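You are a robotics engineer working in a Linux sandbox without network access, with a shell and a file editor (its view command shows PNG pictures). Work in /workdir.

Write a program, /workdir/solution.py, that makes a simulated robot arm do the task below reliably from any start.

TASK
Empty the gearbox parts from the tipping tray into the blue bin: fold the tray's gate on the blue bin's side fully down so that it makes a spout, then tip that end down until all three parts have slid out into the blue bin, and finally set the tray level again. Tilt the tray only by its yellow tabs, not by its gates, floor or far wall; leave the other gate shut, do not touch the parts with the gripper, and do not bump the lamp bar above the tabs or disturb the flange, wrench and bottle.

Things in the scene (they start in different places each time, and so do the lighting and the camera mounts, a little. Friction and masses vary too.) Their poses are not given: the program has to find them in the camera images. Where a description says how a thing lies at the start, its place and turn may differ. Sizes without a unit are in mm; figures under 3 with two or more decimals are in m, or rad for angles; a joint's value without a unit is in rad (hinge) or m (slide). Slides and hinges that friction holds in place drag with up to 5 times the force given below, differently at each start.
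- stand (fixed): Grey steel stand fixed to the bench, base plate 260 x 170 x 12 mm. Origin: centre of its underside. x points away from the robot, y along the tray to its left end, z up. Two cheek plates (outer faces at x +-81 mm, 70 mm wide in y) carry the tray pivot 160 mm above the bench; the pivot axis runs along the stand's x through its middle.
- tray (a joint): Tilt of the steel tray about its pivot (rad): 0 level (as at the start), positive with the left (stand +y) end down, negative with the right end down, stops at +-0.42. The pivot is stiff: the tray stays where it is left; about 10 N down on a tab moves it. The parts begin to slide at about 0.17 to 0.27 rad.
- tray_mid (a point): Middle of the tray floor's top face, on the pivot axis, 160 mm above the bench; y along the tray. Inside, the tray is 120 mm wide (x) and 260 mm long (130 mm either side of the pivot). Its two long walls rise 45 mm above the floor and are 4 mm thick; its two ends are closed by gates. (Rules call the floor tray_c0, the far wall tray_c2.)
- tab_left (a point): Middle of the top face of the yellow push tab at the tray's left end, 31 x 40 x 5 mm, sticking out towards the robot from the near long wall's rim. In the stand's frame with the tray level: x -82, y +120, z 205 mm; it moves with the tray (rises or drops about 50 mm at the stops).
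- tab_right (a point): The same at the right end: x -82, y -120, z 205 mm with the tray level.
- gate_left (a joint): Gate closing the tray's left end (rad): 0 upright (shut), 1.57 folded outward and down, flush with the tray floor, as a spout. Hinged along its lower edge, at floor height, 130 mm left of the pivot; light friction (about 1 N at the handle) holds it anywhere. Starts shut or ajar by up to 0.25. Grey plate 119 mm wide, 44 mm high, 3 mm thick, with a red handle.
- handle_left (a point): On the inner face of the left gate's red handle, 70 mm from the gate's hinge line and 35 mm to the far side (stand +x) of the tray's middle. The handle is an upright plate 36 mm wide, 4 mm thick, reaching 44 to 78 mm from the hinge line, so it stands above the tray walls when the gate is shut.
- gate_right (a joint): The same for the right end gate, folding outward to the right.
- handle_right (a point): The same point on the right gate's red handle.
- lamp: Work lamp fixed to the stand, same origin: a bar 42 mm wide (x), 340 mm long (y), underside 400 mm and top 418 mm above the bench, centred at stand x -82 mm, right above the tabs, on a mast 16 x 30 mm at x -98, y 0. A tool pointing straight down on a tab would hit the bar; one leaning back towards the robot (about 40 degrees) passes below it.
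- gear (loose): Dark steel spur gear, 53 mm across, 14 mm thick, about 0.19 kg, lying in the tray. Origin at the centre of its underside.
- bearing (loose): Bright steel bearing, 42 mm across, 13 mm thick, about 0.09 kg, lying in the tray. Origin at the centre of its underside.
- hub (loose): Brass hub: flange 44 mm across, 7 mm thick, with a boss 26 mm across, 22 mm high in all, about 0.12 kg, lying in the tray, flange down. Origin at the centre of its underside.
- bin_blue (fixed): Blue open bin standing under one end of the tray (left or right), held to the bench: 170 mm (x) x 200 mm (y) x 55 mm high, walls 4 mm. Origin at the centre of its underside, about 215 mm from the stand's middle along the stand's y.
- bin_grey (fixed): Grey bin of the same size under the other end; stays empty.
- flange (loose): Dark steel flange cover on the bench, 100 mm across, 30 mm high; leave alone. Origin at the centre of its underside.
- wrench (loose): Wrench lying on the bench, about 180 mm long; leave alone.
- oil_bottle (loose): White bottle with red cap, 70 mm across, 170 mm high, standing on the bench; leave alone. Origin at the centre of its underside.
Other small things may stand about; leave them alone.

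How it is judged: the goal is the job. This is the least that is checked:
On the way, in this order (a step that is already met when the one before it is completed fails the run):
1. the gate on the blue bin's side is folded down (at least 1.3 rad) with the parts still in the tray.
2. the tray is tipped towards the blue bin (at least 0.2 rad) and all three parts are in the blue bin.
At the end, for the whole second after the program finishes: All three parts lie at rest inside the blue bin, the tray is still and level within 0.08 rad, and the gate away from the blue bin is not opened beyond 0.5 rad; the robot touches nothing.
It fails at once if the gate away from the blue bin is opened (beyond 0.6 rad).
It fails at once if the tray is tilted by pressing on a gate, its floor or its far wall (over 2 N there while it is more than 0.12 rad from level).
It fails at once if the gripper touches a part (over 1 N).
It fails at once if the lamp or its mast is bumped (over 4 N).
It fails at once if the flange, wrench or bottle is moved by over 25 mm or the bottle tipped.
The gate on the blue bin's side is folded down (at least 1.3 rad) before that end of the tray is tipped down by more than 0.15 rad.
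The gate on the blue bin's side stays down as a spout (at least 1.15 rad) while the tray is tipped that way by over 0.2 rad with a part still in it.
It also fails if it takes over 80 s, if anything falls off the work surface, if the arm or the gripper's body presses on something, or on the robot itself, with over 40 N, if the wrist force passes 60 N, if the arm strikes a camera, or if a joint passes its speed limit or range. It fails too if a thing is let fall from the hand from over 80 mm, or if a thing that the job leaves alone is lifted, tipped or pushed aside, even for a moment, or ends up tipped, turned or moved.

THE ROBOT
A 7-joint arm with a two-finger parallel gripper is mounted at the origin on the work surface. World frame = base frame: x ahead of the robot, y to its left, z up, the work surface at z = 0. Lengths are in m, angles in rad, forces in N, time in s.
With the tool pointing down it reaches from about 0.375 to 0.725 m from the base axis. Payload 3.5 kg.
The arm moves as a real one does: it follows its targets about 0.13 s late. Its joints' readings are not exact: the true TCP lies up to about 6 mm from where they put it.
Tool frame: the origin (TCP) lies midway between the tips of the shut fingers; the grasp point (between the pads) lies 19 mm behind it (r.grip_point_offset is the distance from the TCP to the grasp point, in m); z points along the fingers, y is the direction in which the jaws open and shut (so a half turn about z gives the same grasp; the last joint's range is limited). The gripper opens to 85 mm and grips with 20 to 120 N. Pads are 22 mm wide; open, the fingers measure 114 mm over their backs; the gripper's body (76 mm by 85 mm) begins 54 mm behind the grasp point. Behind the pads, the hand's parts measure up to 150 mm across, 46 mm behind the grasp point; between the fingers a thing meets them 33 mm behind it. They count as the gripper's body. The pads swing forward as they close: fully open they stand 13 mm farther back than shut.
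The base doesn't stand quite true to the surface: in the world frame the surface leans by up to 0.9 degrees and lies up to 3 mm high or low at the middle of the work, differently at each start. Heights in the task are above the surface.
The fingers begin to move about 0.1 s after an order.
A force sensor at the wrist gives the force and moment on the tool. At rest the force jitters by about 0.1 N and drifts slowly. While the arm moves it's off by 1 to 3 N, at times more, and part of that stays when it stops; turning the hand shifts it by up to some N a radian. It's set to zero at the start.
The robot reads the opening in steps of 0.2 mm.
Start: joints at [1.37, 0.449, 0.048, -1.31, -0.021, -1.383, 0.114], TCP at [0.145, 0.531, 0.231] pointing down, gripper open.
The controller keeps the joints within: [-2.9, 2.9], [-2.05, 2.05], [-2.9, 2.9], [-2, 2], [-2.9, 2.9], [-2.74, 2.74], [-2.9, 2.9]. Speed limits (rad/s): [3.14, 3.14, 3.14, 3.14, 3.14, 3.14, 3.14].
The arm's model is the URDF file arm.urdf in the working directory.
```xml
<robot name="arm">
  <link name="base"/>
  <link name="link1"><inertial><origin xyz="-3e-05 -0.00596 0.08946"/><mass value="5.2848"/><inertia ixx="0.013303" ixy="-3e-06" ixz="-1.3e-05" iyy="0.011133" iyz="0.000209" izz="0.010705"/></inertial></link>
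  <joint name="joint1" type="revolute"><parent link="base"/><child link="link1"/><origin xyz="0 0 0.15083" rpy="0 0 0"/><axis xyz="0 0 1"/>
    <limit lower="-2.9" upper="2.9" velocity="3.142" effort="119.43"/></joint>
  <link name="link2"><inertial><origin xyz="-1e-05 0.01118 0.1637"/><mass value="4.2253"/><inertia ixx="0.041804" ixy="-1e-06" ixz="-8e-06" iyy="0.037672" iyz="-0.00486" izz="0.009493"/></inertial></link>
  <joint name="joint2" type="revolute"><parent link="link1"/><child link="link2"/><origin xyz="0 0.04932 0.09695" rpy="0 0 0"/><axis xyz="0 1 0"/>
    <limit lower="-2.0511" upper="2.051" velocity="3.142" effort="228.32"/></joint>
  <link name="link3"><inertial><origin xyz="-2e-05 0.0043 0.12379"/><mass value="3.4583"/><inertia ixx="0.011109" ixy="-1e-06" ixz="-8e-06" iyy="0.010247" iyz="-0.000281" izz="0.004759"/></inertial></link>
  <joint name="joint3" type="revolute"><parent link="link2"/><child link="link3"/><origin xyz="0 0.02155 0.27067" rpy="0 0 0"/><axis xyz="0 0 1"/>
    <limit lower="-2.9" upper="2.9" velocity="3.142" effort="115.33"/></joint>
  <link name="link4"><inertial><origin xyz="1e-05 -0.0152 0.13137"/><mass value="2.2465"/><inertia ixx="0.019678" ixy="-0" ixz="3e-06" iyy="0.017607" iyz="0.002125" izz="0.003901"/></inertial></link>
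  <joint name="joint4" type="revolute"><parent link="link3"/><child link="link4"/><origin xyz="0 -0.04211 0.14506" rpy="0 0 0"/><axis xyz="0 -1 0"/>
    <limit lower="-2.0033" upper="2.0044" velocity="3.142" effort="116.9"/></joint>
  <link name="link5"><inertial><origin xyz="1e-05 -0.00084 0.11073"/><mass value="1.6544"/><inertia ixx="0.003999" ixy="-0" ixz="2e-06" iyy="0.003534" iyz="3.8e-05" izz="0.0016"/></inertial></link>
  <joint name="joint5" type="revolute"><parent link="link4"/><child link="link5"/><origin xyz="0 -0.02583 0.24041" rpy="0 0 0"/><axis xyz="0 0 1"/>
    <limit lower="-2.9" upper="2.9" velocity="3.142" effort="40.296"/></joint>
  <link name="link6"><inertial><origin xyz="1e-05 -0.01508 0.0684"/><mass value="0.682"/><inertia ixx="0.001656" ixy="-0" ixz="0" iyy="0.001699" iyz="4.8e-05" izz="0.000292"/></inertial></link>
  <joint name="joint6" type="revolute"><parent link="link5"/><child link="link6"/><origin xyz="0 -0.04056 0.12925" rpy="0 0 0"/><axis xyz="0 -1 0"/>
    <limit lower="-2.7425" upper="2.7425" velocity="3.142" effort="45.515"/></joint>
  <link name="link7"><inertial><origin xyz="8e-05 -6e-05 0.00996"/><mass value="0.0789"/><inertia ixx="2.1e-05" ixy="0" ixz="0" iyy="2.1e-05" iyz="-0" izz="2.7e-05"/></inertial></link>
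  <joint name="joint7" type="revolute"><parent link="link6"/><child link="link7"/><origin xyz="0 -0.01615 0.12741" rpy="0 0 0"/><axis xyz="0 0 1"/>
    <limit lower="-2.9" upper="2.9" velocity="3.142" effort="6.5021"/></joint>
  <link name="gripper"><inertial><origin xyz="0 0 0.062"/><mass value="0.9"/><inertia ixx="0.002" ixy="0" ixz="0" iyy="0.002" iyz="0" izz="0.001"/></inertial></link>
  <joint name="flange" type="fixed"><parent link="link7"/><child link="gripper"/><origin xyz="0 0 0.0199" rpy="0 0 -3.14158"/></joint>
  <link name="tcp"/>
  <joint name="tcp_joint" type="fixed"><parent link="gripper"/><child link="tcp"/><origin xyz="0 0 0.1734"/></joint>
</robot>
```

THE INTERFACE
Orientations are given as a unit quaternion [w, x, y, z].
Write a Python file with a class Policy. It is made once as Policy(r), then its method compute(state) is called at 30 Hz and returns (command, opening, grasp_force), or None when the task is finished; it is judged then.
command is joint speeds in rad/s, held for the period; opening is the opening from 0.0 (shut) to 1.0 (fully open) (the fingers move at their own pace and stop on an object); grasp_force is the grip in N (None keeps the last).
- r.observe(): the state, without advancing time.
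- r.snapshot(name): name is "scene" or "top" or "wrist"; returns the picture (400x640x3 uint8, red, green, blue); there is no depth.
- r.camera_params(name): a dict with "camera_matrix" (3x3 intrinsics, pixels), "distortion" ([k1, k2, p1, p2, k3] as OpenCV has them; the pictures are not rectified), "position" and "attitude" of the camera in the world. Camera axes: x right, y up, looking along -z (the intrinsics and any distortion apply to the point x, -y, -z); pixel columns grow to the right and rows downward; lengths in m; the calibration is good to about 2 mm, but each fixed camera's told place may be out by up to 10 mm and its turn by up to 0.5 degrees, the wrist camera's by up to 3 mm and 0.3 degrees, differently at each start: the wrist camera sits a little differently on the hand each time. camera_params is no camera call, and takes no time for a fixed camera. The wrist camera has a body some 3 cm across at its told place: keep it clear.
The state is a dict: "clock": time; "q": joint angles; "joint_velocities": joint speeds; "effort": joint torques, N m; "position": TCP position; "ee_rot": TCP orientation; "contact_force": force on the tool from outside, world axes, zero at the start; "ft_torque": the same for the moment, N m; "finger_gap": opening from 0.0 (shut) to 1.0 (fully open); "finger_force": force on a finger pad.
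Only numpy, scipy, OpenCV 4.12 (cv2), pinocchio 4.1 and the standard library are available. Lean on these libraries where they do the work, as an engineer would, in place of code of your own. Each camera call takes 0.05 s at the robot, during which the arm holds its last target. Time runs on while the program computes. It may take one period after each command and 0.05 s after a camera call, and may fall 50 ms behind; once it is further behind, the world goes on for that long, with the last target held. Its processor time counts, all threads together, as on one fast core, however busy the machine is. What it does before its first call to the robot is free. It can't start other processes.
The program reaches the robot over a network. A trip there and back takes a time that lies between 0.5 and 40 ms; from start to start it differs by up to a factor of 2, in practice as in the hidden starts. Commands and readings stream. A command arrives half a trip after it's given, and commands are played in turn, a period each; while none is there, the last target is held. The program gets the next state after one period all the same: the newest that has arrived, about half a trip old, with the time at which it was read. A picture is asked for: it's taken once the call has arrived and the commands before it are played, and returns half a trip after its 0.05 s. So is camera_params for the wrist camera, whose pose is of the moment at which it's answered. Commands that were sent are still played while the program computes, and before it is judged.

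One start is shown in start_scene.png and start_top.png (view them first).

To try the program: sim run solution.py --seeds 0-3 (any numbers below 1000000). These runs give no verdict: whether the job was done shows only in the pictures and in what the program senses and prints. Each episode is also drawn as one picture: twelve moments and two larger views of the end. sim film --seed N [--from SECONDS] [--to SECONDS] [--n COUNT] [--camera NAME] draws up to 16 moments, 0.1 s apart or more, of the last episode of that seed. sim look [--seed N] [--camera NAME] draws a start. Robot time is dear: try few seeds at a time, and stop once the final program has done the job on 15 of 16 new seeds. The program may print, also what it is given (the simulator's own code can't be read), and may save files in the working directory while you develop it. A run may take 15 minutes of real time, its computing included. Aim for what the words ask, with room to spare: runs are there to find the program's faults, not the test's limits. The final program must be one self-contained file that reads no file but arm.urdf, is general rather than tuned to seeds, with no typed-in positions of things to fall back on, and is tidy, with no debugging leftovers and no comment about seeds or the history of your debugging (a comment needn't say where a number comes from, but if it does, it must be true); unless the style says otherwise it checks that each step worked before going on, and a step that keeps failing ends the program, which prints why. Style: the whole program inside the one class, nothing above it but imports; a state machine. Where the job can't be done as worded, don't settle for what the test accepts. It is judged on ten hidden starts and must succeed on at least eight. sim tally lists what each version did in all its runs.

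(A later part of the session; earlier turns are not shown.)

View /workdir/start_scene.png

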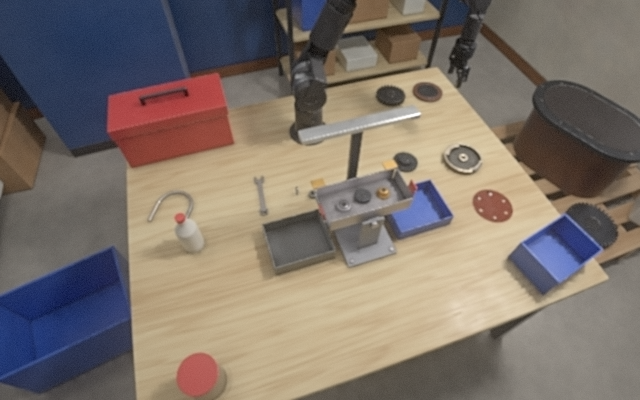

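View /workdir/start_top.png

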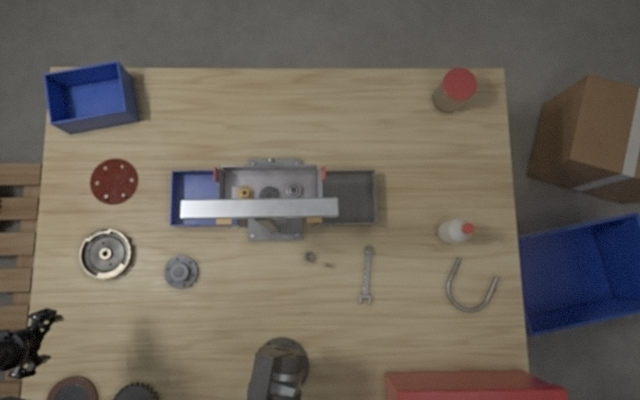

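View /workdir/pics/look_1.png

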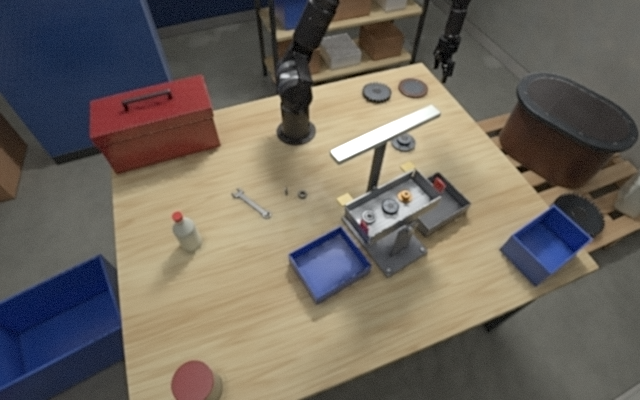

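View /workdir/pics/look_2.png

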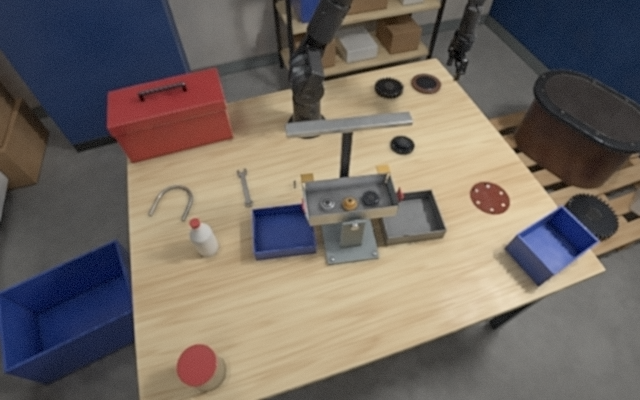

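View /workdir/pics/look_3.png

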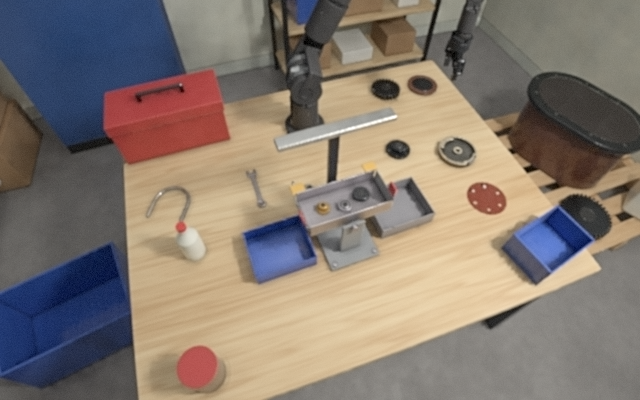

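```bash
cd /workdir; mkdir -p data dev; cat > dev/cap.py <<'E'
import numpy as np, pickle, time, os
class Policy:
    def __init__(s,r):
        s.r=r
    def compute(s,st):
        d={'st':st}
        for n in ('scene','top','wrist'):
            d[n]=s.r.snapshot(n); d[n+'_p']=s.r.camera_params(n)
        k=len([f for f in os.listdir('/workdir/data') if f.startswith('cap')])
        pickle.dump(d,open('/workdir/data/cap_%d.pkl'%time.time_ns(),'wb'))
        print(st); print([d[n+'_p'] for n in ('scene','top','wrist')], s.r.grip_point_offset)
        return None
E
sim run dev/cap.py --seeds 0-7 | cut -c1-1500 | head -60; ls data
```

```text
seed 0: ran (1.47 s)
  peaks (forces smoothed over 0.04 s; joint_speed as a share of its limit): {'wrist_N': 0.01, 'joint_speed': 0.0}
  printed:
    {'clock': 0.0, 'q': array([ 1.36903183,  0.45129557,  0.05047961, -1.30997446, -0.01754371,
           -1.3808099 ,  0.11441887]), 'joint_velocities': array([-5.72060671e-04, -4.81137846e-04, -4.53963600e-04,  4.93655307e-04,
            3.51700740e-04,  5.39160103e-04,  8.76678984e-05]), 'effort': array([-2.07307042e-01, -3.30445011e+01, -2.29742479e+00,  1.76143370e+01,
           -1.28289886e+00, -2.08478544e-02,  5.75353327e-02]), 'position': array([0.14353366, 0.53169172, 0.22962865]), 'ee_rot': array([-0.00174209,  0.79506676,  0.60651722, -0.00163647]), 'contact_force': array([0., 0., 0.]), 'ft_torque': array([-0.00179746, -0.00116266, -0.00270366]), 'finger_force': 0.0, 'finger_gap': 1.0012997658079625}
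    [{'camera_matrix': array([[369.73847502,   0.        , 314.30500793],
           [  0.        , 369.73847502, 201.58183266],
           [  0.        ,   0.        ,   1.        ]]), 'distortion': array([-0.07608694,  0.        ,  0.        ,  0.        ,  0.        ]), 'position': array([ 1.07775377, -0.31710421,  1.12183824]), 'attitude': array([0.7734512 , 0.24210085, 0.1669913 , 0.56149294])}, {'camera_matrix': array([[411.67041834,   0.        , 319.85253721],
           [  0.        , 411.67041834, 202.37012528],
           [  0.        ,   0.        ,   1.        ]]), 'distortion': array([0.02833018, 0.        , 0.        , 0.        , 0.        ]), 'position': array([ 0.28880345, -0.12071022,  1.28122191]), 'attitude': array([-0.70098696, -0.05949893,  0.05527228,  0.7085352 ])}, {'camera_matrix': array([[445.24934752,   0.        , 318.55625192],
           [  0.        , 445.24934752, 197.68867223],
           [  0.        ,   0.        ,   1.        ]]), 'distortion': array([-0.09041864,  0.        ,  0.        ,  0.        ,  0.        ]), 'position': array([0.15713193, 0.59609249, 0.37266289]), 'attitude': array([ 0.9825381 , -0.12944837,  0.01913971, -0.13227119])}] 0.0187
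seed 1: ran (1.48 s)
  peaks (forces smoothed over 0.04 s; joint_speed as a share of its limit): {'wrist_N': 0.16, 'joint_speed': 0.0}
  printed:
    {'clock': 0.0, 'q': array([ 1.3725163 ,  0.4512936 ,  0.05044926, -1.31236522, -0.01760986,
           -1.38117662,  0.11457589]), 'joint_velocities': array([ 0.00272766, -0.00031293,  0.00243104,  0.00072255,  0.00171477,
           -0.00022535,  0.00038092]), 'effort': array([-6.53786301e-01, -3.26233231e+01, -2.33276081e+00,  1.40680871e+01,
           -1.21610544e+00,  2.06221361e-02,  5.69651954e-02]), 'position': array([0.14153693, 0.53114572, 0.22876797]), 'ee_rot': array([-7.56745142e-04,  7.94045895e-01,  6.07851751e-01, -2.60634272e-03]), 'contact_force': array([0., 0., 0.]), 'ft_torque': array([ 0.002668  , -0.00610427,  0.00180601]), 'finger_force': 0.0, 'finger_gap': 1.0012997658079625}
    [{'camera_matrix': array([[369.73847502,   0.        , 314.30500793],
           [  0.        , 369.73847502, 201.58183266],
           [  0.        ,   0.        ,   1.        ]]), 'distortion': array([-0.07608694,  0.        ,  0.        ,  0.        ,  0.        ]), 'position': array([ 1.09575417, -0.32934842,  1.07272304]), 'attitude': array([0.78111543, 0.25350693, 0.17521411, 0.54304045])}, {'camera_matrix': array([[411.67041834,   0.        , 319.85253721],
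           [  0.        , 411.67041834, 202.37012528],
           [  0.        ,   0.        ,   1.        ]]), 'distortion': array([0.02833018, 0.        , 0.        , 0.        , 0.        ]), 'position': array([ 0.28126048, -0.09718176,  1.29939076]), 'attitude': array([-0.69762062, -0.05696026,  0.05487556,  0.71208824])}, {'camera_matrix': array([[445.24934752,   0.        , 318.55625192],
           [  0.        , 445.24934752, 197.68867223],
           [  0.        ,   0.        ,   1.        ]]), 'distortion': array([-0.09041864,  0.        ,  0.        ,  0.        ,  0.        ]), 'position': array([0.15494544, 0.5959777 , 0.37160468]), 'attitude': array([ 0.98257744, -0.13086635,  0.01891616, -0.13060532])}] 0.0187
seed 2: ran (1.47 s)
  peaks (forces smoothed over 0.04 s; joint_speed as a share of its limit): {'wrist_N': 0.01, 'joint_speed': 0.0}
  printed:
    {'clock': 0.0, 'q': array([ 1.36842245,  0.44894504,  0.05048547, -1.30997535, -0.01754764,
           -1.38080004,  0.11445923]), 'joint_velocities': array([ 2.21037658e-04, -1.79709731e-04,  4.28083875e-04, -4.57797092e-04,
            2.58820036e-06,  8.42347220e-04, -2.47132569e-05]), 'effort': array([ 4.65366205e-03, -4.08247165e+01, -2.33734293e+00,  1.76113838e+01,
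           -1.26063138e+00, -1.70975093e-02, -5.43666101e-03]), 'position': array([0.14386478, 0.53164823, 0.23092034]), 'ee_rot': array([-2.51759224e-03,  7.95259758e-01,  6.06263162e-01, -7.46416117e-04]), 'contact_force': array([0., 0., 0.]), 'ft_torque': array([ 0.00067193,  0.00350549, -0.00190922]), 'finger_force': 0.0, 'finger_gap': 1.0012997658079625}
    [{'camera_matrix': array([[369.73847502,   0.        , 314.30500793],
           [  0.        , 369.73847502, 201.58183266],
           [  0.        ,   0.        ,   1.        ]]), 'distortion': array([-0.07608694,  0.        ,  0.        ,  0.        ,  0.        ]), 'position': array([ 1.0919711 , -0.30842763,  1.1009328 ]), 'attitude': array([0.77202776, 0.23749463, 0.17296818, 0.56360575])}, {'camera_matrix': array([[411.67041834,   0.        , 319.85253721],
           [  0.        , 411.67041834, 202.37012528],
           [  0.        ,   0.        ,   1.        ]]), 'distortion': array([0.02833018, 0.        , 0.        , 0.        , 0.        ]), 'position': array([ 0.27645207, -0.09730008,  1.30752848]), 'attitude': array([ 0.70896719,  0.05490019, -0.06555077, -0.70003899])}, {'camera_matrix': array([[445.24934752,   0.        , 318.55625192],
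           [  0.        , 445.24934752, 197.68867223],
           [  0.        ,   0.        ,   1.        ]]), 'distortion': array([-0.09041864,  0.        ,  0.        ,  0.        ,  0.        ]), 'position': array([0.1574407 , 0.59570505, 0.37412613]), 'attitude': array([ 0.98264995, -0.12826238,  0.01910221, -0.13260067])}] 0.0187
seed 3: ran (1.49 s)
  peaks (forces smoothed over 0.04 s; joint_speed as a share of its limit): {'wrist_N': 0.03, 'joint_speed': 0.0}
  printed:
    {'clock': 0.0, 'q': array([ 1.36839029,  0.44894373,  0.05049769, -1.31238062, -0.0176321 ,
           -1.38322852,  0.11470837]), 'joint_velocities': array([-7.44042176e-05,  1.31246320e-04, -5.72689296e-05, -6.86635587e-04,
           -4.10613975e-04, -2.32705771e-04,  2.41690492e-04]), 'effort': array([  0.48636657, -40.64700568,  -2.13706592,  13.9311034 ,
            -1.18320477,  -0.77707972,   0.06994965]), 'position': array([0.14361826, 0.52995181, 0.23005154]), 'ee_rot': array([-0.00081764,  0.79532096,  0.606183  , -0.00246365]), 'contact_force': array([0., 0., 0.]), 'ft_torque': array([-0.00177567, -0.0024685 , -0.00377477]), 'finger_force': 0.0, 'finger_gap': 1.0012997658079625}
    [{'camera_matrix': array([[369.73847502,   0.        , 314.30500793],
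           [  0.        , 369.73847502, 201.58183266],
           [  0.        ,   0.        ,   1.        ]]), 'distortion': array([-0.07608694,  0.        ,  0.        ,  0.        ,  0.        ]), 'position': array([ 1.07951676, -0.31766994,  1.11046138]), 'attitude': array([0.77613143, 0.23322111, 0.16659244, 0.56167151])}, {'camera_matrix': array([[411.67041834,   0.        , 319.85253721],
           [  0.        , 411.67041834, 202.37012528],
           [  0.        ,   0.        ,   1.        ]]), 'distortion': array([0.02833018, 0.        , 0.        , 0.        , 0.        ]), 'position': array([ 0.27410693, -0.10506735,  1.3012956 ]), 'attitude': array([ 0.71305768,  0.057283  , -0.04986856, -0.69697958])}, {'camera_matrix': array([[445.24934752,   0.        , 318.55625192],
           [  0.        , 445.24934752, 197.68867223],
           [  0.        ,   0.        ,   1.        ]]), 'distortion': array([-0.09041864,  0.        ,  0.        ,  0.        ,  0.        ]), 'position': array([0.157301  , 0.59467167, 0.37292269]), 'attitude': array([ 0.98231589, -0.13069549,  0.01912315, -0.13269697])}] 0.0187
seed 4: ran (1.48 s)
  peaks (forces smoothed over 0.04 s; joint_speed as a share of its limit): {'wrist_N': 0.13, 'joint_speed': 0.0}
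  printed:
    {'clock': 0.0, 'q': array([ 1.37245898,  0.45128701,  0.05046072, -1.30997538, -0.01758294,
cap_1799216948718701830.pkl
cap_1799216948985173891.pkl
cap_1799216949006336570.pkl
cap_1799216950019499856.pkl
cap_1799216955367950023.pkl
cap_1799216955528962873.pkl
cap_1799216955806034069.pkl
cap_1799216956937996190.pkl
```

```bash
cd /workdir; cat > dev/v.py <<'E'
import pickle,glob,cv2,numpy as np
from scipy.spatial.transform import Rotation as Ro
D=[pickle.load(open(f,'rb')) for f in sorted(glob.glob('data/cap*'))]
a=[cv2.resize(d['scene'][90:310,220:500],None,fx=1.7,fy=1.7,interpolation=cv2.INTER_CUBIC) for d in D]
b=[cv2.resize(d['top'][90:310,140:420],None,fx=1.7,fy=1.7,interpolation=cv2.INTER_CUBIC) for d in D]
cv2.imwrite('pics/a.png',np.vstack([np.hstack(a[:4]),np.hstack(b[:4]),np.hstack(a[4:]),np.hstack(b[4:])])[...,::-1])
cv2.imwrite('pics/w.png',D[0]['wrist'][...,::-1])
for d in D:
    st=d['st'];R=Ro.from_quat(st['ee_rot'],scalar_first=True).as_matrix();p=d['wrist_p']
    print(R.T@(p['position']-st['position']));print((R.T@Ro.from_quat(p['attitude'],scalar_first=True).as_matrix()).round(4))
print(R)
E
python3 dev/v.py
```

View /workdir/pics/a.png

View /workdir/pics/w.png

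```text
[ 0.06563178 -0.0045794  -0.14306284]
[[-6.000e-04  9.659e-01  2.589e-01]
 [ 1.000e+00  1.000e-03 -1.200e-03]
 [-1.400e-03  2.589e-01 -9.659e-01]]
[ 0.06561311 -0.00457556 -0.14304555]
[[-6.000e-04  9.659e-01  2.590e-01]
 [ 1.000e+00  1.000e-03 -1.200e-03]
 [-1.400e-03  2.590e-01 -9.659e-01]]
[ 0.06562421 -0.00460391 -0.14302994]
[[-6.000e-04  9.659e-01  2.590e-01]
 [ 1.000e+00  9.000e-04 -1.200e-03]
 [-1.400e-03  2.590e-01 -9.659e-01]]
[ 0.06563491 -0.00458453 -0.14304617]
[[-6.000e-04  9.659e-01  2.590e-01]
 [ 1.000e+00  1.000e-03 -1.200e-03]
 [-1.400e-03  2.590e-01 -9.659e-01]]
[ 0.06563343 -0.00459143 -0.14304631]
[[-6.000e-04  9.659e-01  2.590e-01]
 [ 1.000e+00  1.000e-03 -1.200e-03]
 [-1.400e-03  2.590e-01 -9.659e-01]]
[ 0.06563926 -0.00458356 -0.14304562]
[[-6.000e-04  9.659e-01  2.590e-01]
 [ 1.000e+00  1.000e-03 -1.200e-03]
 [-1.400e-03  2.590e-01 -9.659e-01]]
[ 0.06561975 -0.00460121 -0.14304319]
[[-6.000e-04  9.659e-01  2.590e-01]
 [ 1.000e+00  9.000e-04 -1.200e-03]
 [-1.400e-03  2.590e-01 -9.659e-01]]
[ 0.06562451 -0.00457626 -0.14303279]
[[-6.000e-04  9.659e-01  2.590e-01]
 [ 1.000e+00  1.000e-03 -1.200e-03]
 [-1.400e-03  2.590e-01 -9.659e-01]]
[[ 0.26406813  0.96450266 -0.001623  ]
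 [ 0.96450081 -0.26407123 -0.00213983]
 [-0.00249246 -0.00100033 -0.99999639]]
```

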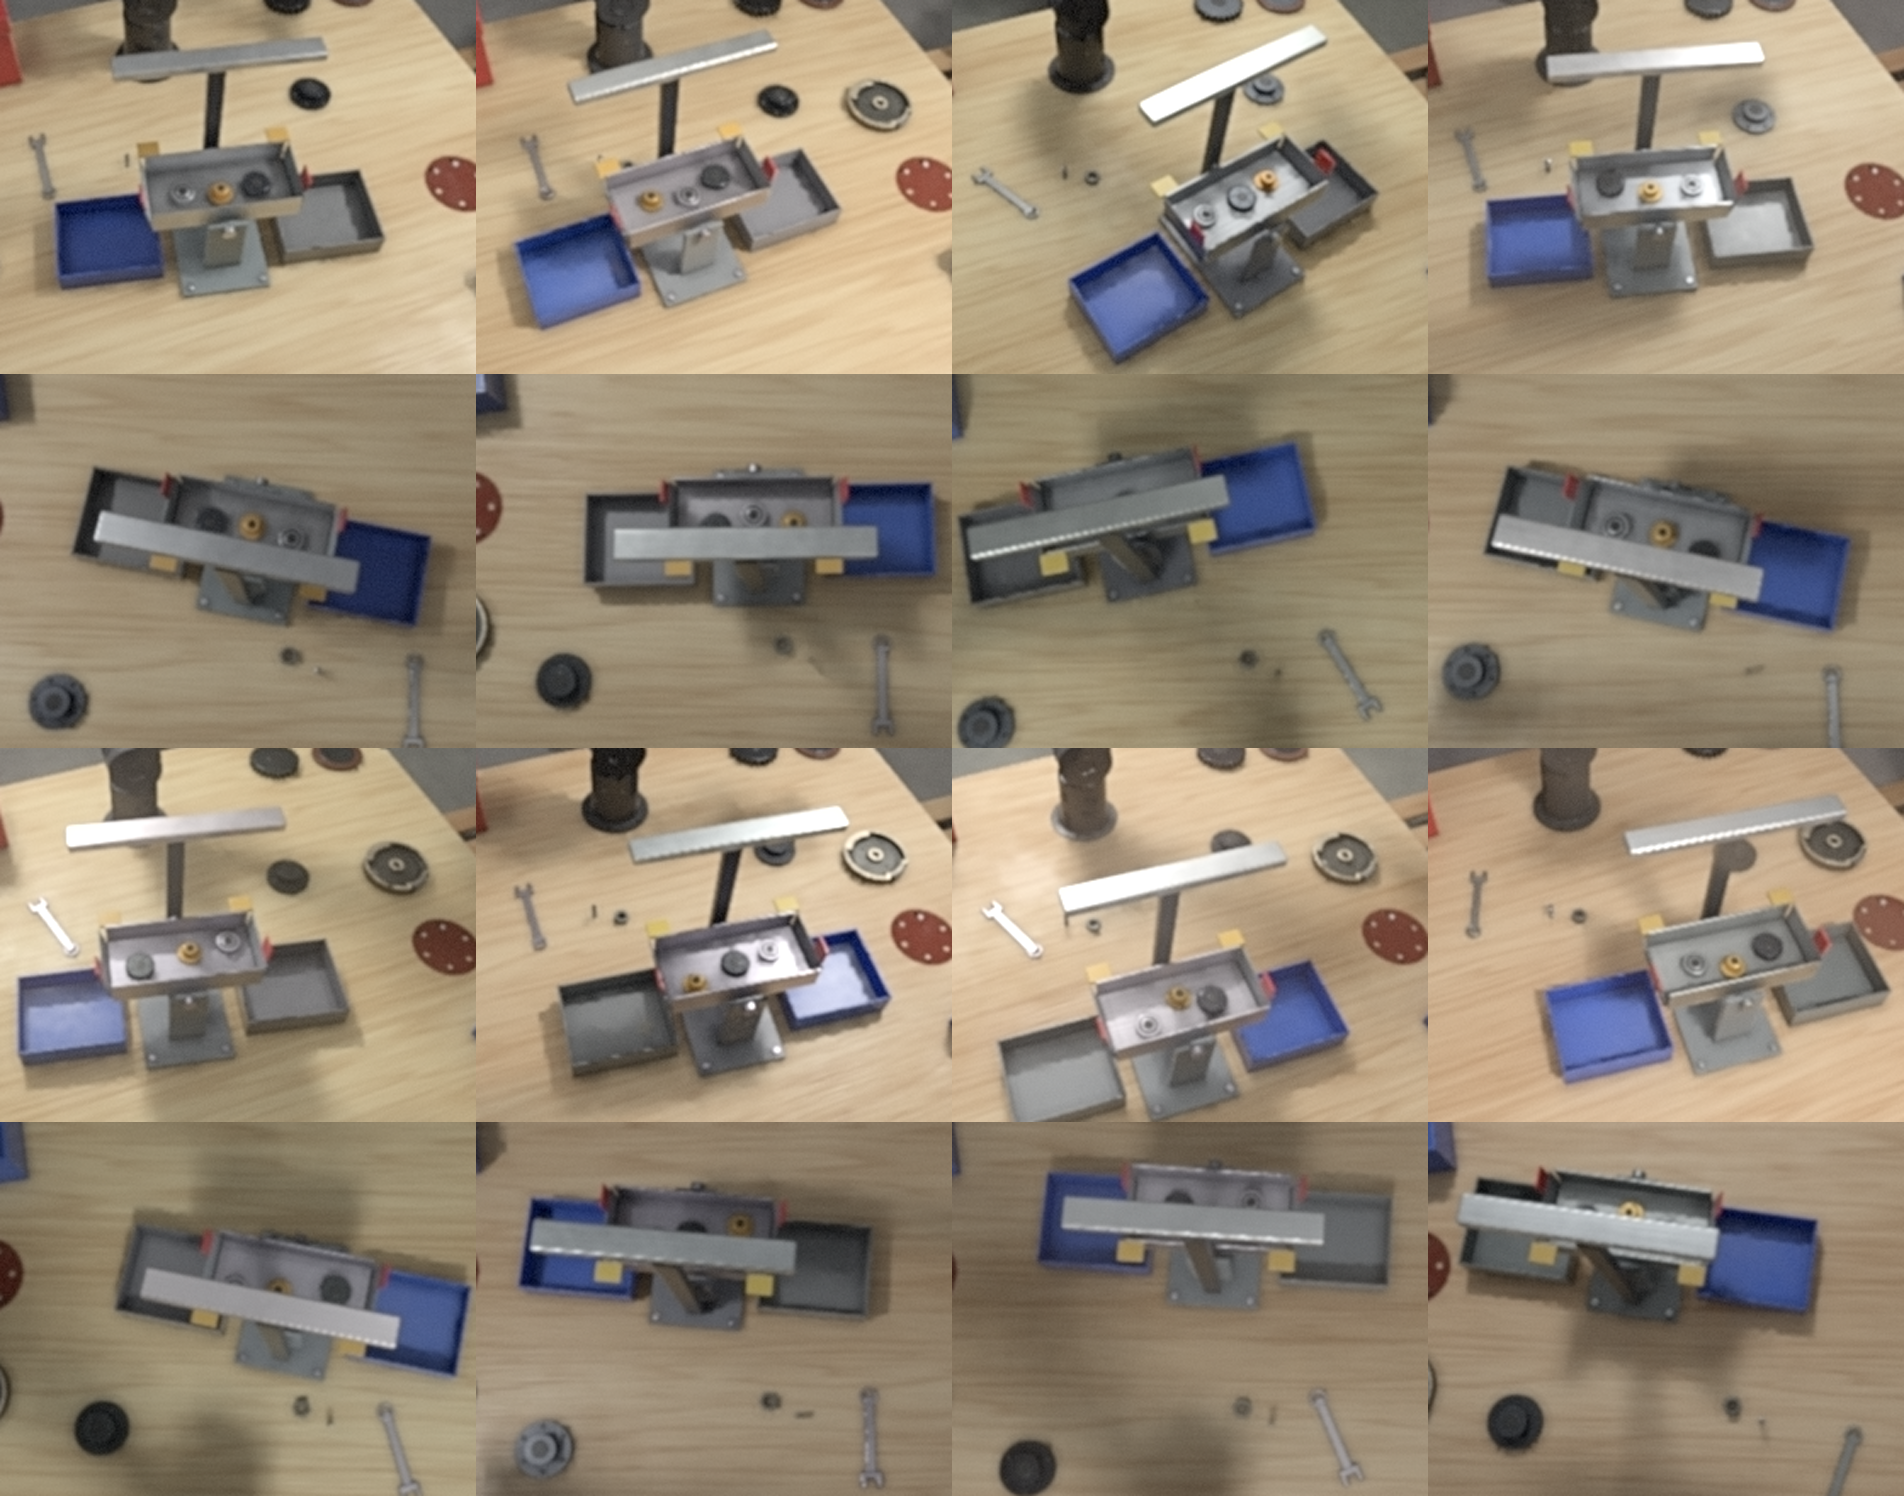

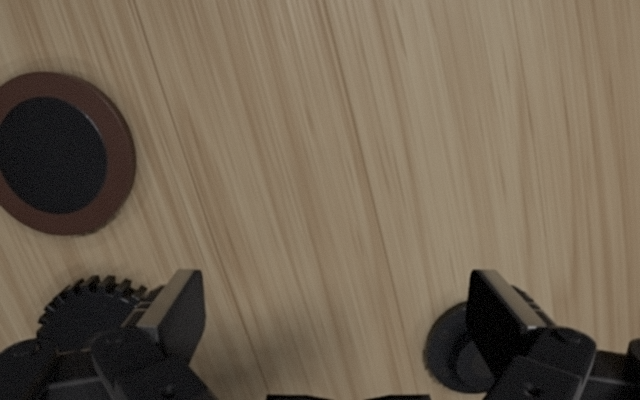

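```bash
cd /workdir; cat > dev/c.py <<'E'
import pickle,glob,cv2,numpy as np,time
from scipy.spatial.transform import Rotation as Ro
D=[pickle.load(open(f,'rb')) for f in sorted(glob.glob('data/cap*'))]
def proj(p,P):
    R=Ro.from_quat(p['attitude'],scalar_first=True).as_matrix()
    c=(P-p['position'])@R*[1,-1,-1]
    n=c[...,:2]/c[...,2:]
    n=n*(1+p['distortion'][0]*(n**2).sum(-1,keepdims=True))
    K=p['camera_matrix'];return n*[K[0,0],K[1,1]]+K[:2,2]
def maps(im):
    f=cv2.GaussianBlur(im.astype(np.float32),(0,0),.7)+8
    r,g,b=f[...,0],f[...,1],f[...,2]
    return np.log(np.minimum(r,g)/b), np.log(r/g), np.log(b/r)
rows=[]
for d in D:
    row=[]
    for n,sl in(('scene',np.s_[90:310,220:500]),('top',np.s_[90:310,140:420])):
        y,r,b=maps(d[n]); 
        row+= [d[n][sl][...,::-1]]+[cv2.applyColorMap(np.clip(m[sl]*250,0,255).astype(np.uint8),cv2.COLORMAP_TURBO) for m in(y,r)]
    rows.append(np.hstack(row))
cv2.imwrite('pics/a.png',np.vstack(rows))
E
python3 dev/c.py
```

View /workdir/pics/a.png

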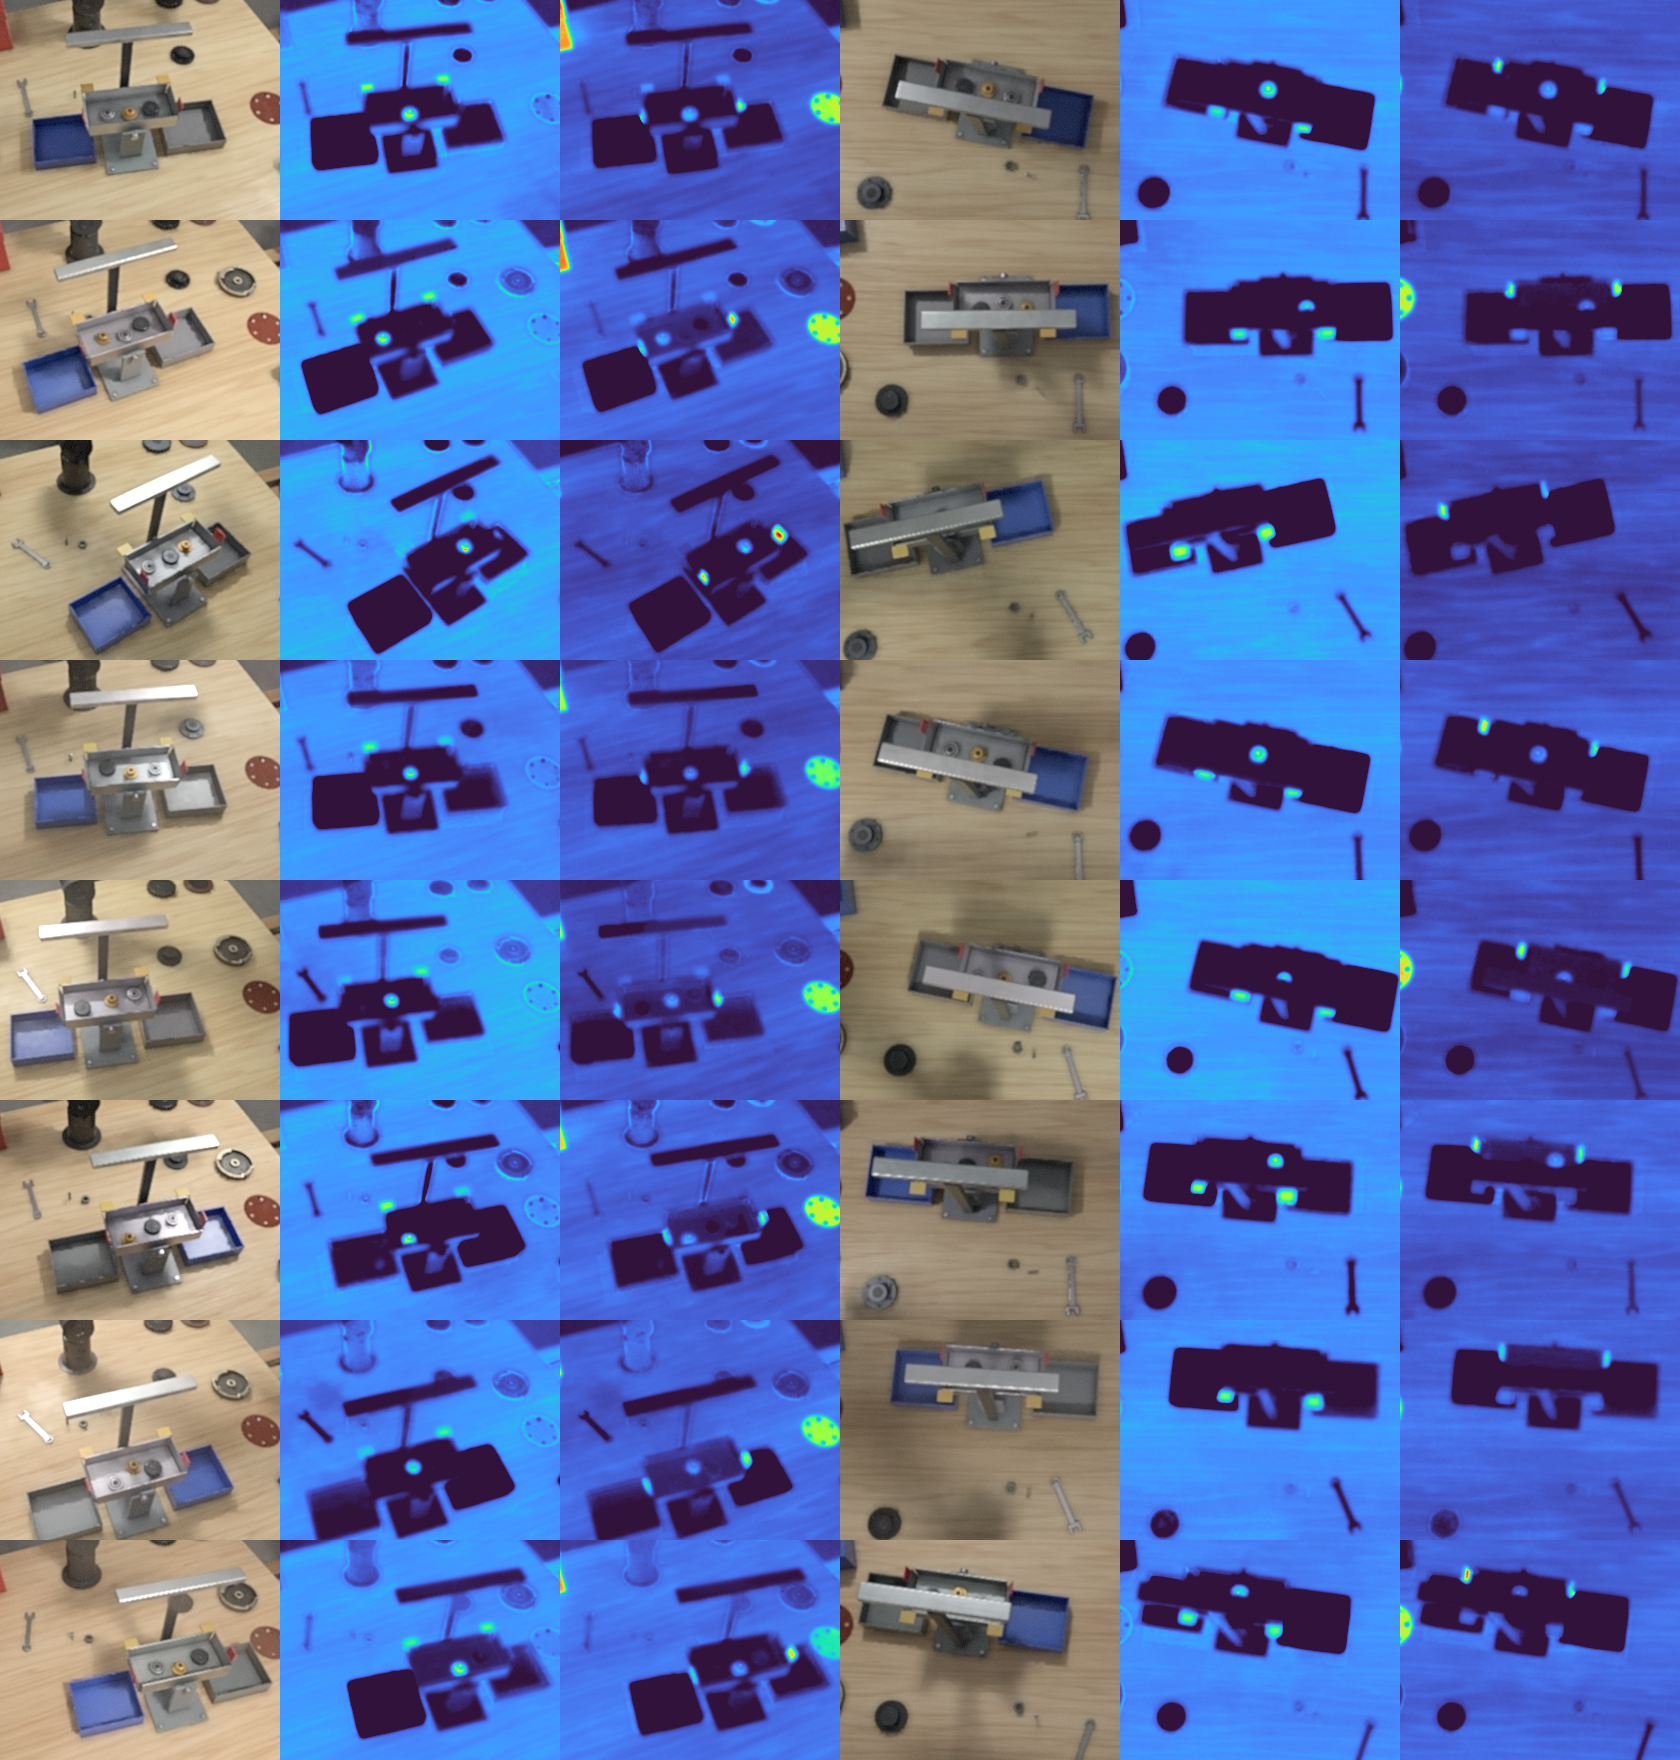

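```bash
cd /workdir; cat > dev/c2.py <<'E'
exec(open('dev/c.py').read().split('rows=[]')[0])
def coarse(d):
    h=.005; xs=np.arange(.1,.95,h); ys=np.arange(-.65,.65,h)
    X,Y=np.meshgrid(xs,ys,indexing='ij')
    L=[0,0,0]; out=[]
    for n in('top','scene'):
        y,r,b=maps(d[n]); k=np.ones((17,17),np.uint8)
        ms=[np.clip(cv2.morphologyEx(np.maximum(m,np.median(m[100:300,160:480])),cv2.MORPH_TOPHAT,k)/.2,0,1) for m in(y,r)]+[np.clip((b-.1)/.3,0,1)]
        for i,(m,z) in enumerate(zip(ms,(.205,.225,.03))):
            uv=proj(d[n+'_p'],np.dstack([X,Y,np.full_like(X,z)])).astype(np.float32)
            w=cv2.remap(m,uv,None,cv2.INTER_LINEAR)
            if i<2: w=cv2.GaussianBlur(cv2.dilate(w,np.ones((3,3))),(0,0),2)
            else: w=cv2.blur(w,(24,24))
            L[i]=L[i]+w/2
    best=[]
    for yaw in np.arange(-.8,.81,.02):
        R=np.array([[np.cos(yaw),-np.sin(yaw)],[np.sin(yaw),np.cos(yaw)]])
        def at(m,p):
            o=R@p/h; return cv2.warpAffine(m,np.array([[1,0,-o[1]],[0,1,-o[0]]]),m.shape[::-1])
        t=[at(L[0],[-.082,s*.12]) for s in(1,-1)]+[at(L[1],[.035,s*.138]) for s in(1,-1)]
        b=[at(L[2],[0,s*.235]) for s in(1,-1)]
        S=sum(t)+abs(b[0]-b[1]); i=np.unravel_index(S.argmax(),S.shape)
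        best.append((S[i],xs[i[0]],ys[i[1]],yaw,*[a[i] for a in t+b]))
    return np.array(max(best))
if __name__=='__main__':
  np.set_printoptions(precision=3,suppress=True,linewidth=200)
  for d in D:
    t=time.time();print(coarse(d),time.time()-t)
E
python3 dev/c2.py
```

```text
[ 3.969  0.525 -0.02  -0.18   0.769  0.804  0.788  0.643  0.     0.965] 0.45432233810424805
[ 4.168  0.525 -0.045  0.04   0.822  0.835  0.84   0.756  0.     0.914] 0.20769166946411133
[3.637 0.57  0.125 0.18  0.633 0.554 0.888 0.57  0.    0.992] 0.20600271224975586
[ 3.274  0.51   0.005 -0.22   0.56   0.717  0.672  0.329  0.     0.997] 0.2063000202178955
[ 3.362  0.51  -0.065 -0.18   0.809  0.439  0.849  0.564  0.     0.7  ] 0.2057323455810547
[ 3.393  0.59   0.025 -0.1    0.682  0.946  0.812  0.718  0.235  0.   ] 0.20414161682128906
[ 3.556  0.645 -0.04  -0.06   0.842  0.694  0.758  0.698  0.565  0.   ] 0.20948219299316406
[ 4.012  0.605  0.09  -0.14   0.84   0.843  0.839  0.493  0.     0.997] 0.20604920387268066
```

```bash
cd /workdir; cat > dev/k.py <<'E'
import numpy as np, pinocchio as pin, itertools
from scipy.spatial.transform import Rotation as Ro
np.set_printoptions(precision=2,suppress=True,linewidth=200)
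m=pin.buildModelFromUrdf('arm.urdf');d=m.createData();F=m.getFrameId('tcp')
lim=np.array([2.9,2.05,2.9,2,2.9,2.74,2.9])
def fk(q):
    pin.framesForwardKinematics(m,d,q);return d.oMf[F].copy()
def ik(T,q,n=60):
    q=q.copy()
    for i in range(n):
        M=fk(q);e=np.r_[T.translation-M.translation,pin.log3(T.rotation@M.rotation.T)]
        J=pin.computeFrameJacobian(m,d,q,F,pin.LOCAL_WORLD_ALIGNED)
        Ji=J.T@np.linalg.inv(J@J.T+1e-5*np.eye(6))
        z=np.zeros(7);z[2]=-.5*q[2]
        dq=Ji@e+(np.eye(7)-Ji@J)@z
        q+=dq*min(1,.3/np.abs(dq).max())
    return q,np.linalg.norm(e)
def spheres(q):
    M=fk(q);o=[d.oMi[i].translation.copy() for i in range(1,8)];S={}
    def seg(a,b,r): return [(*(a+(b-a)*t),r) for t in np.linspace(0,1,8)]
    S['fore']=seg(o[3],o[4],.06)+seg(o[4],o[5],.055)
    S['wrist']=seg(o[5],o[6],.05)
    S['hand']=[(*M.act(np.array([0,y,z])),r) for y,z,r in[(0,-.17,.043),(0,-.14,.045),(0,-.11,.045),(.045,-.08,.022),(-.045,-.08,.022)]]
    S['cam']=[(*M.act(np.array([.0656,-.0046,-.143])),.022)]
    return {k:np.array(v) for k,v in S.items()}
boxes=np.array([[-.082,0,.409,.021,.17,.009],[-.098,0,.2,.008,.015,.2]])
def clear(q,W):
    r=[]
    for k,s in spheres(q).items():
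        p=(s[:,:3]-W.translation)@W.rotation
        r.append((np.linalg.norm(np.maximum(abs(p[:,None]-boxes[:,:3])-boxes[:,3:],0),axis=2)-s[:,3:]).min())
    return np.array(r)*1000
def ori(s,lean,az,roll):
    a=np.radians(az);return (Ro.from_euler('z',-s*a)*Ro.from_euler('y',-np.radians(lean))*Ro.from_euler('z',np.radians(roll))*Ro.from_euler('x',np.pi)).as_matrix()
stands=[pin.SE3(Ro.from_euler('z',w).as_matrix(),np.array([x,y,0])) for x in(.49,.58,.67) for y in(-.13,.13) for w in(-.27,.27)]
def test(s,R,pts,q7):
    Q=[];C=[]
    for W in stands:
        q=np.array([s*.5,.2,0,-1.5,0,-1.4,q7])
        for p in pts:
            q,e=ik(W*pin.SE3(R,np.array(p)),q,30);Q.append(q if e<1e-3 else q*np.nan);C.append(clear(q,W))
    Q=np.array(Q);return np.nanmin(Q,0),np.nanmax(Q,0),np.min(C,0).round(),np.isnan(Q[:,0]).sum()
if __name__=='__main__':
  for s in(1,-1):
    for lean,az in[(40,0),(40,45),(40,60),(40,75),(50,45),(50,60),(50,75),(55,90),(60,60),(60,75)]:
      for roll in(0,180):
        print(s,lean,az,roll,*test(s,ori(s,lean,az,roll),[(-.082,s*.1,.27),(-.082,s*.128,.21),(-.082,s*.135,.155)],0 if roll==0 else -s*2))
    for lean in(0,10,20):
      for roll in(0,180):
        print('gate',s,lean,roll,*test(s,ori(s,lean,90,roll),[(.035,s*.1,.26),(.035,s*.11,.22),(.035,s*.19,.16)],0))
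E
python3 dev/k.py
```

```text
1 40 0 0 [-0.28 -0.34 -0.03 -2.53 -1.68 -0.99 -1.18] [ 1.01  0.58  0.   -1.59  0.84 -0.14  2.04] [119.  53.  23.  -1.] 0
1 40 0 180 [-0.23 -0.33 -0.07 -2.53 -1.68 -0.99 -4.33] [ 1.01  0.58  0.   -1.59  0.84 -0.14 -1.11] [119.  53.  23. 114.] 0
1 40 45 0 [ 0.22 -0.36 -0.   -2.62 -1.34 -1.6   1.26] [ 1.14  0.95  0.   -0.91 -0.61 -0.48  2.3 ] [121.  19.   3. -16.] 0
1 40 45 180 [ 0.22 -0.36 -0.   -2.62 -1.34 -1.6  -1.88] [ 1.14  0.95  0.   -0.91 -0.61 -0.48 -0.84] [121.  19.   3.  85.] 0
1 40 60 0 [ 0.29 -0.23 -0.   -2.5  -1.11 -1.9   1.55] [ 1.12  1.14  0.   -0.48 -0.51 -0.72  2.41] [108.   6. -11. -18.] 0
1 40 60 180 [ 0.29 -0.23 -0.   -2.5  -1.11 -1.9  -1.59] [ 1.12  1.14  0.   -0.48 -0.51 -0.72 -0.73] [108.   6. -11.  75.] 0
1 40 75 0 [ 0.34 -0.09 -0.   -2.36 -0.92 -2.    1.74] [ 1.08  1.04  0.   -0.69 -0.41 -0.94  2.53] [ 83.  -6. -17. -18.] 3
1 40 75 180 [ 0.34 -0.09 -0.   -2.36 -0.92 -2.   -1.4 ] [ 1.08  1.04  0.   -0.69 -0.41 -0.94 -0.61] [ 82.  -8. -17.  71.] 3
1 50 45 0 [ 0.22 -0.39 -0.   -2.74 -1.84 -1.63  1.74] [ 1.22  1.01  0.   -0.94 -0.72 -0.56  2.5 ] [146.  41.  23.   1.] 0
1 50 45 180 [ 0.22 -0.39 -0.   -2.74 -1.84 -1.63 -1.4 ] [ 1.22  1.01  0.   -0.94 -0.72 -0.56 -0.64] [146.  41.  23. 108.] 0
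1 50 60 0 [ 0.34 -0.22 -0.   -2.58 -1.41 -1.94  1.88] [ 1.19  1.26  0.   -0.39 -0.6  -0.8   2.52] [129.  29.  11. -13.] 0
1 50 60 180 [ 0.34 -0.22 -0.   -2.58 -1.41 -1.94 -1.26] [ 1.19  1.26  0.   -0.39 -0.6  -0.8  -0.62] [129.  29.  11.  99.] 0
1 50 75 0 [ 0.4  -0.05 -0.   -2.41 -1.12 -2.1   1.98] [ 1.14  1.18  0.   -0.56 -0.49 -1.01  2.54] [104.  17.   8. -22.] 3
1 50 75 180 [ 0.4  -0.05 -0.   -2.41 -1.12 -2.1  -1.16] [ 1.14  1.18  0.   -0.56 -0.49 -1.01 -0.6 ] [104.  21.   7.  89.] 3
1 55 90 0 [ 0.39  0.14 -0.   -2.22 -0.99 -2.27  2.1 ] [ 1.09  1.17  0.   -0.65 -0.43 -1.25  2.64] [ 66.  27.  16. -22.] 6
1 55 90 180 [ 0.39  0.14 -0.   -2.22 -0.99 -2.27 -1.05] [ 1.09  1.17  0.   -0.65 -0.43 -1.25 -0.5 ] [55. 31.  4. 67.] 6
1 60 60 0 [ 0.37 -0.15 -0.   -2.64 -1.63 -2.03  1.91] [ 1.25  1.41  0.   -0.26 -0.69 -0.92  2.81] [144.  53.  35.   1.] 0
1 60 60 180 [ 0.37 -0.15 -0.   -2.64 -1.63 -2.03 -1.23] [ 1.25  1.41  0.   -0.26 -0.69 -0.92 -0.33] [144.  53.  35. 123.] 0
1 60 75 0 [ 0.45  0.03 -0.   -2.43 -1.29 -2.22  2.13] [ 1.19  1.35  0.   -0.39 -0.58 -1.12  2.75] [108.  38.  32.  -3.] 3
1 60 75 180 [ 0.45  0.03 -0.   -2.43 -1.29 -2.22 -1.02] [ 1.19  1.35  0.   -0.39 -0.58 -1.12 -0.39] [108.  50.  19. 101.] 3
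gate 1 0 0 [ 0.02  0.32 -0.   -1.67 -0.   -1.77  1.34] [ 0.69  1.05  0.   -0.35  0.   -1.13  2.41] [-55.   1.  22.  47.] 7
gate 1 0 180 [ 0.02  0.32 -0.   -1.67 -0.   -1.77 -1.8 ] [ 0.69  1.05  0.   -0.35  0.   -1.13 -0.73] [-55.   2.  21.  51.] 7
gate 1 10 0 [ 0.1   0.29 -0.   -1.72 -0.2  -2.1   1.42] [ 0.78  1.44  0.    0.33 -0.11 -1.11  2.47] [-51. -21.  -4.  20.] 8
gate 1 10 180 [ 0.1   0.29 -0.   -1.72 -0.19 -1.97 -1.72] [ 0.78  1.1   0.   -0.27 -0.11 -1.11 -0.67] [-51. -19.  -7.  33.] 8
gate 1 20 0 [ 0.17  0.27 -0.   -1.76 -0.38 -2.05  1.52] [ 0.85  1.35  0.    0.14 -0.21 -1.12  2.48] [-44. -31. -20.   1.] 10
gate 1 20 180 [ 0.17  0.27 -0.   -1.76 -0.38 -2.05 -1.62] [ 0.85  1.35  0.    0.14 -0.21 -1.12 -0.66] [-18. -32. -30.  24.] 10
-1 40 0 0 [-0.86 -0.34 -0.   -2.67 -1.52 -1.02 -1.68] [ 0.7   0.58  0.01 -1.39  0.87 -0.19  1.95] [118.  53.  23.  -1.] 0
-1 40 0 180 [-0.86 -0.34 -0.   -2.67 -1.52 -1.02  1.46] [ 0.67  0.58  0.03 -1.39  0.87 -0.19  5.09] [118.  53.  23. 114.] 0
-1 40 45 0 [-0.96 -0.36 -0.   -2.36  0.49 -1.68 -2.09] [ 0.    0.95  0.   -0.72  0.93 -0.53 -0.78] [ 79.  19.   3. -10.] 0
-1 40 45 180 [-0.96 -0.36 -0.   -2.36  0.49 -1.68  1.05] [-0.    0.95  0.01 -0.72  0.93 -0.53  2.36] [79. 19.  3. 82.] 0
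-1 40 60 0 [-0.95 -0.23 -0.   -2.25  0.58 -1.97 -2.21] [-0.11  1.14  0.   -0.3   0.92 -0.78 -1.21] [ 50.   6. -11. -17.] 0
-1 40 60 180 [-0.95 -0.23 -0.   -2.25  0.58 -1.97  0.93] [-0.11  1.14  0.   -0.3   0.92 -0.78  1.93] [ 50.   6. -11.  73.] 0
-1 40 75 0 [-0.91 -0.09 -0.   -2.12  0.5  -2.07 -2.34] [-0.18  1.04  0.   -0.54  0.85 -0.99 -1.46] [ 16.  -3. -17. -18.] 3
-1 40 75 180 [-0.91 -0.09 -0.   -2.12  0.5  -2.07  0.8 ] [-0.18  1.04  0.   -0.54  0.85 -0.99  1.68] [ 16.   1. -17.  72.] 3
-1 50 45 0 [-1.08 -0.39 -0.01 -2.44  0.78 -1.7  -2.17] [-0.09  1.01  0.   -0.71  1.39 -0.58 -1.2 ] [99. 41. 23.  8.] 0
-1 50 45 180 [-1.08 -0.39 -0.   -2.44  0.78 -1.7   0.97] [-0.09  1.01  0.   -0.71  1.39 -0.58  1.93] [ 99.  41.  23. 106.] 0
-1 50 60 0 [-1.04 -0.22 -0.   -2.3   0.69 -2.02 -2.25] [-0.22  1.26  0.   -0.17  1.2  -0.84 -1.52] [65. 29. 11. -5.] 0
-1 50 60 180 [-1.04 -0.22 -0.   -2.3   0.69 -2.02  0.89] [-0.22  1.26  0.   -0.17  1.2  -0.84  1.62] [65. 29. 11. 98.] 0
-1 50 75 0 [-0.99 -0.05 -0.   -2.15  0.61 -2.18 -2.34] [-0.28  1.18  0.   -0.36  1.04 -1.07 -1.68] [ 25.  22.   8. -21.] 3
-1 50 75 180 [-0.99 -0.05 -0.   -2.15  0.61 -2.18  0.8 ] [-0.28  1.18  0.   -0.36  1.04 -1.07  1.46] [25. 25.  8. 96.] 3
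-1 55 90 0 [-0.95  0.14 -0.   -1.98  0.58 -2.34 -2.41] [-0.29  1.17  0.   -0.43  0.99 -1.33 -1.83] [-11.   6.  15. -14.] 6
-1 55 90 180 [-0.95  0.14 -0.   -1.98  0.58 -2.34  0.73] [-0.29  1.17  0.   -0.43  0.99 -1.33  1.31] [-11.   3.  14.  99.] 6
-1 60 60 0 [-1.12 -0.15 -0.   -2.34  0.8  -2.1  -2.48] [-0.33  1.41  0.   -0.01  1.42 -0.95 -1.62] [82. 53. 35.  7.] 0
-1 60 60 180 [-1.12 -0.15 -0.   -2.34  0.8  -2.1   0.66] [-0.33  1.41  0.   -0.01  1.42 -0.95  1.52] [ 82.  53.  35. 122.] 0
-1 60 75 0 [-1.05  0.03 -0.   -2.16  0.73 -2.3  -2.46] [-0.36  1.34  0.   -0.16  1.21 -1.18 -1.87] [40. 50. 32. -4.] 3
-1 60 75 180 [-1.05  0.03 -0.   -2.16  0.73 -2.3   0.68] [-0.36  1.34  0.   -0.16  1.21 -1.18  1.27] [ 40.  50.  32. 121.] 3
gate -1 0 0 [-0.5   0.32 -0.   -1.67 -0.   -1.77 -2.24] [ 0.18  1.05  0.   -0.35  0.   -1.13 -1.14] [-60.  14.  21.  43.] 7
gate -1 0 180 [-0.5   0.32 -0.   -1.67 -0.   -2.15  0.9 ] [ 0.18  1.49  0.    0.48  0.   -1.13  2.  ] [-60.  11.  18.  56.] 7
gate -1 10 0 [-0.6   0.29 -0.   -1.66  0.13 -1.99 -2.31] [ 0.07  1.1   0.   -0.23  0.19 -1.12 -1.25] [-60.  -7.   2.  21.] 8
gate -1 10 180 [-0.6   0.29 -0.   -1.66  0.13 -2.14  0.83] [ 0.07  1.44  0.    0.38  0.21 -1.12  1.89] [-60.  -8.   2.  43.] 8
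gate -1 20 0 [-0.68  0.27 -0.   -1.65  0.25 -2.11 -2.32] [-0.02  1.35  0.    0.26  0.4  -1.16 -1.34] [-44. -25. -16.   2.] 10
gate -1 20 180 [-0.68  0.27 -0.   -1.65  0.25 -2.11  0.82] [-0.02  1.35  0.    0.26  0.4  -1.16  1.8 ] [-57. -26. -19.  36.] 10
```

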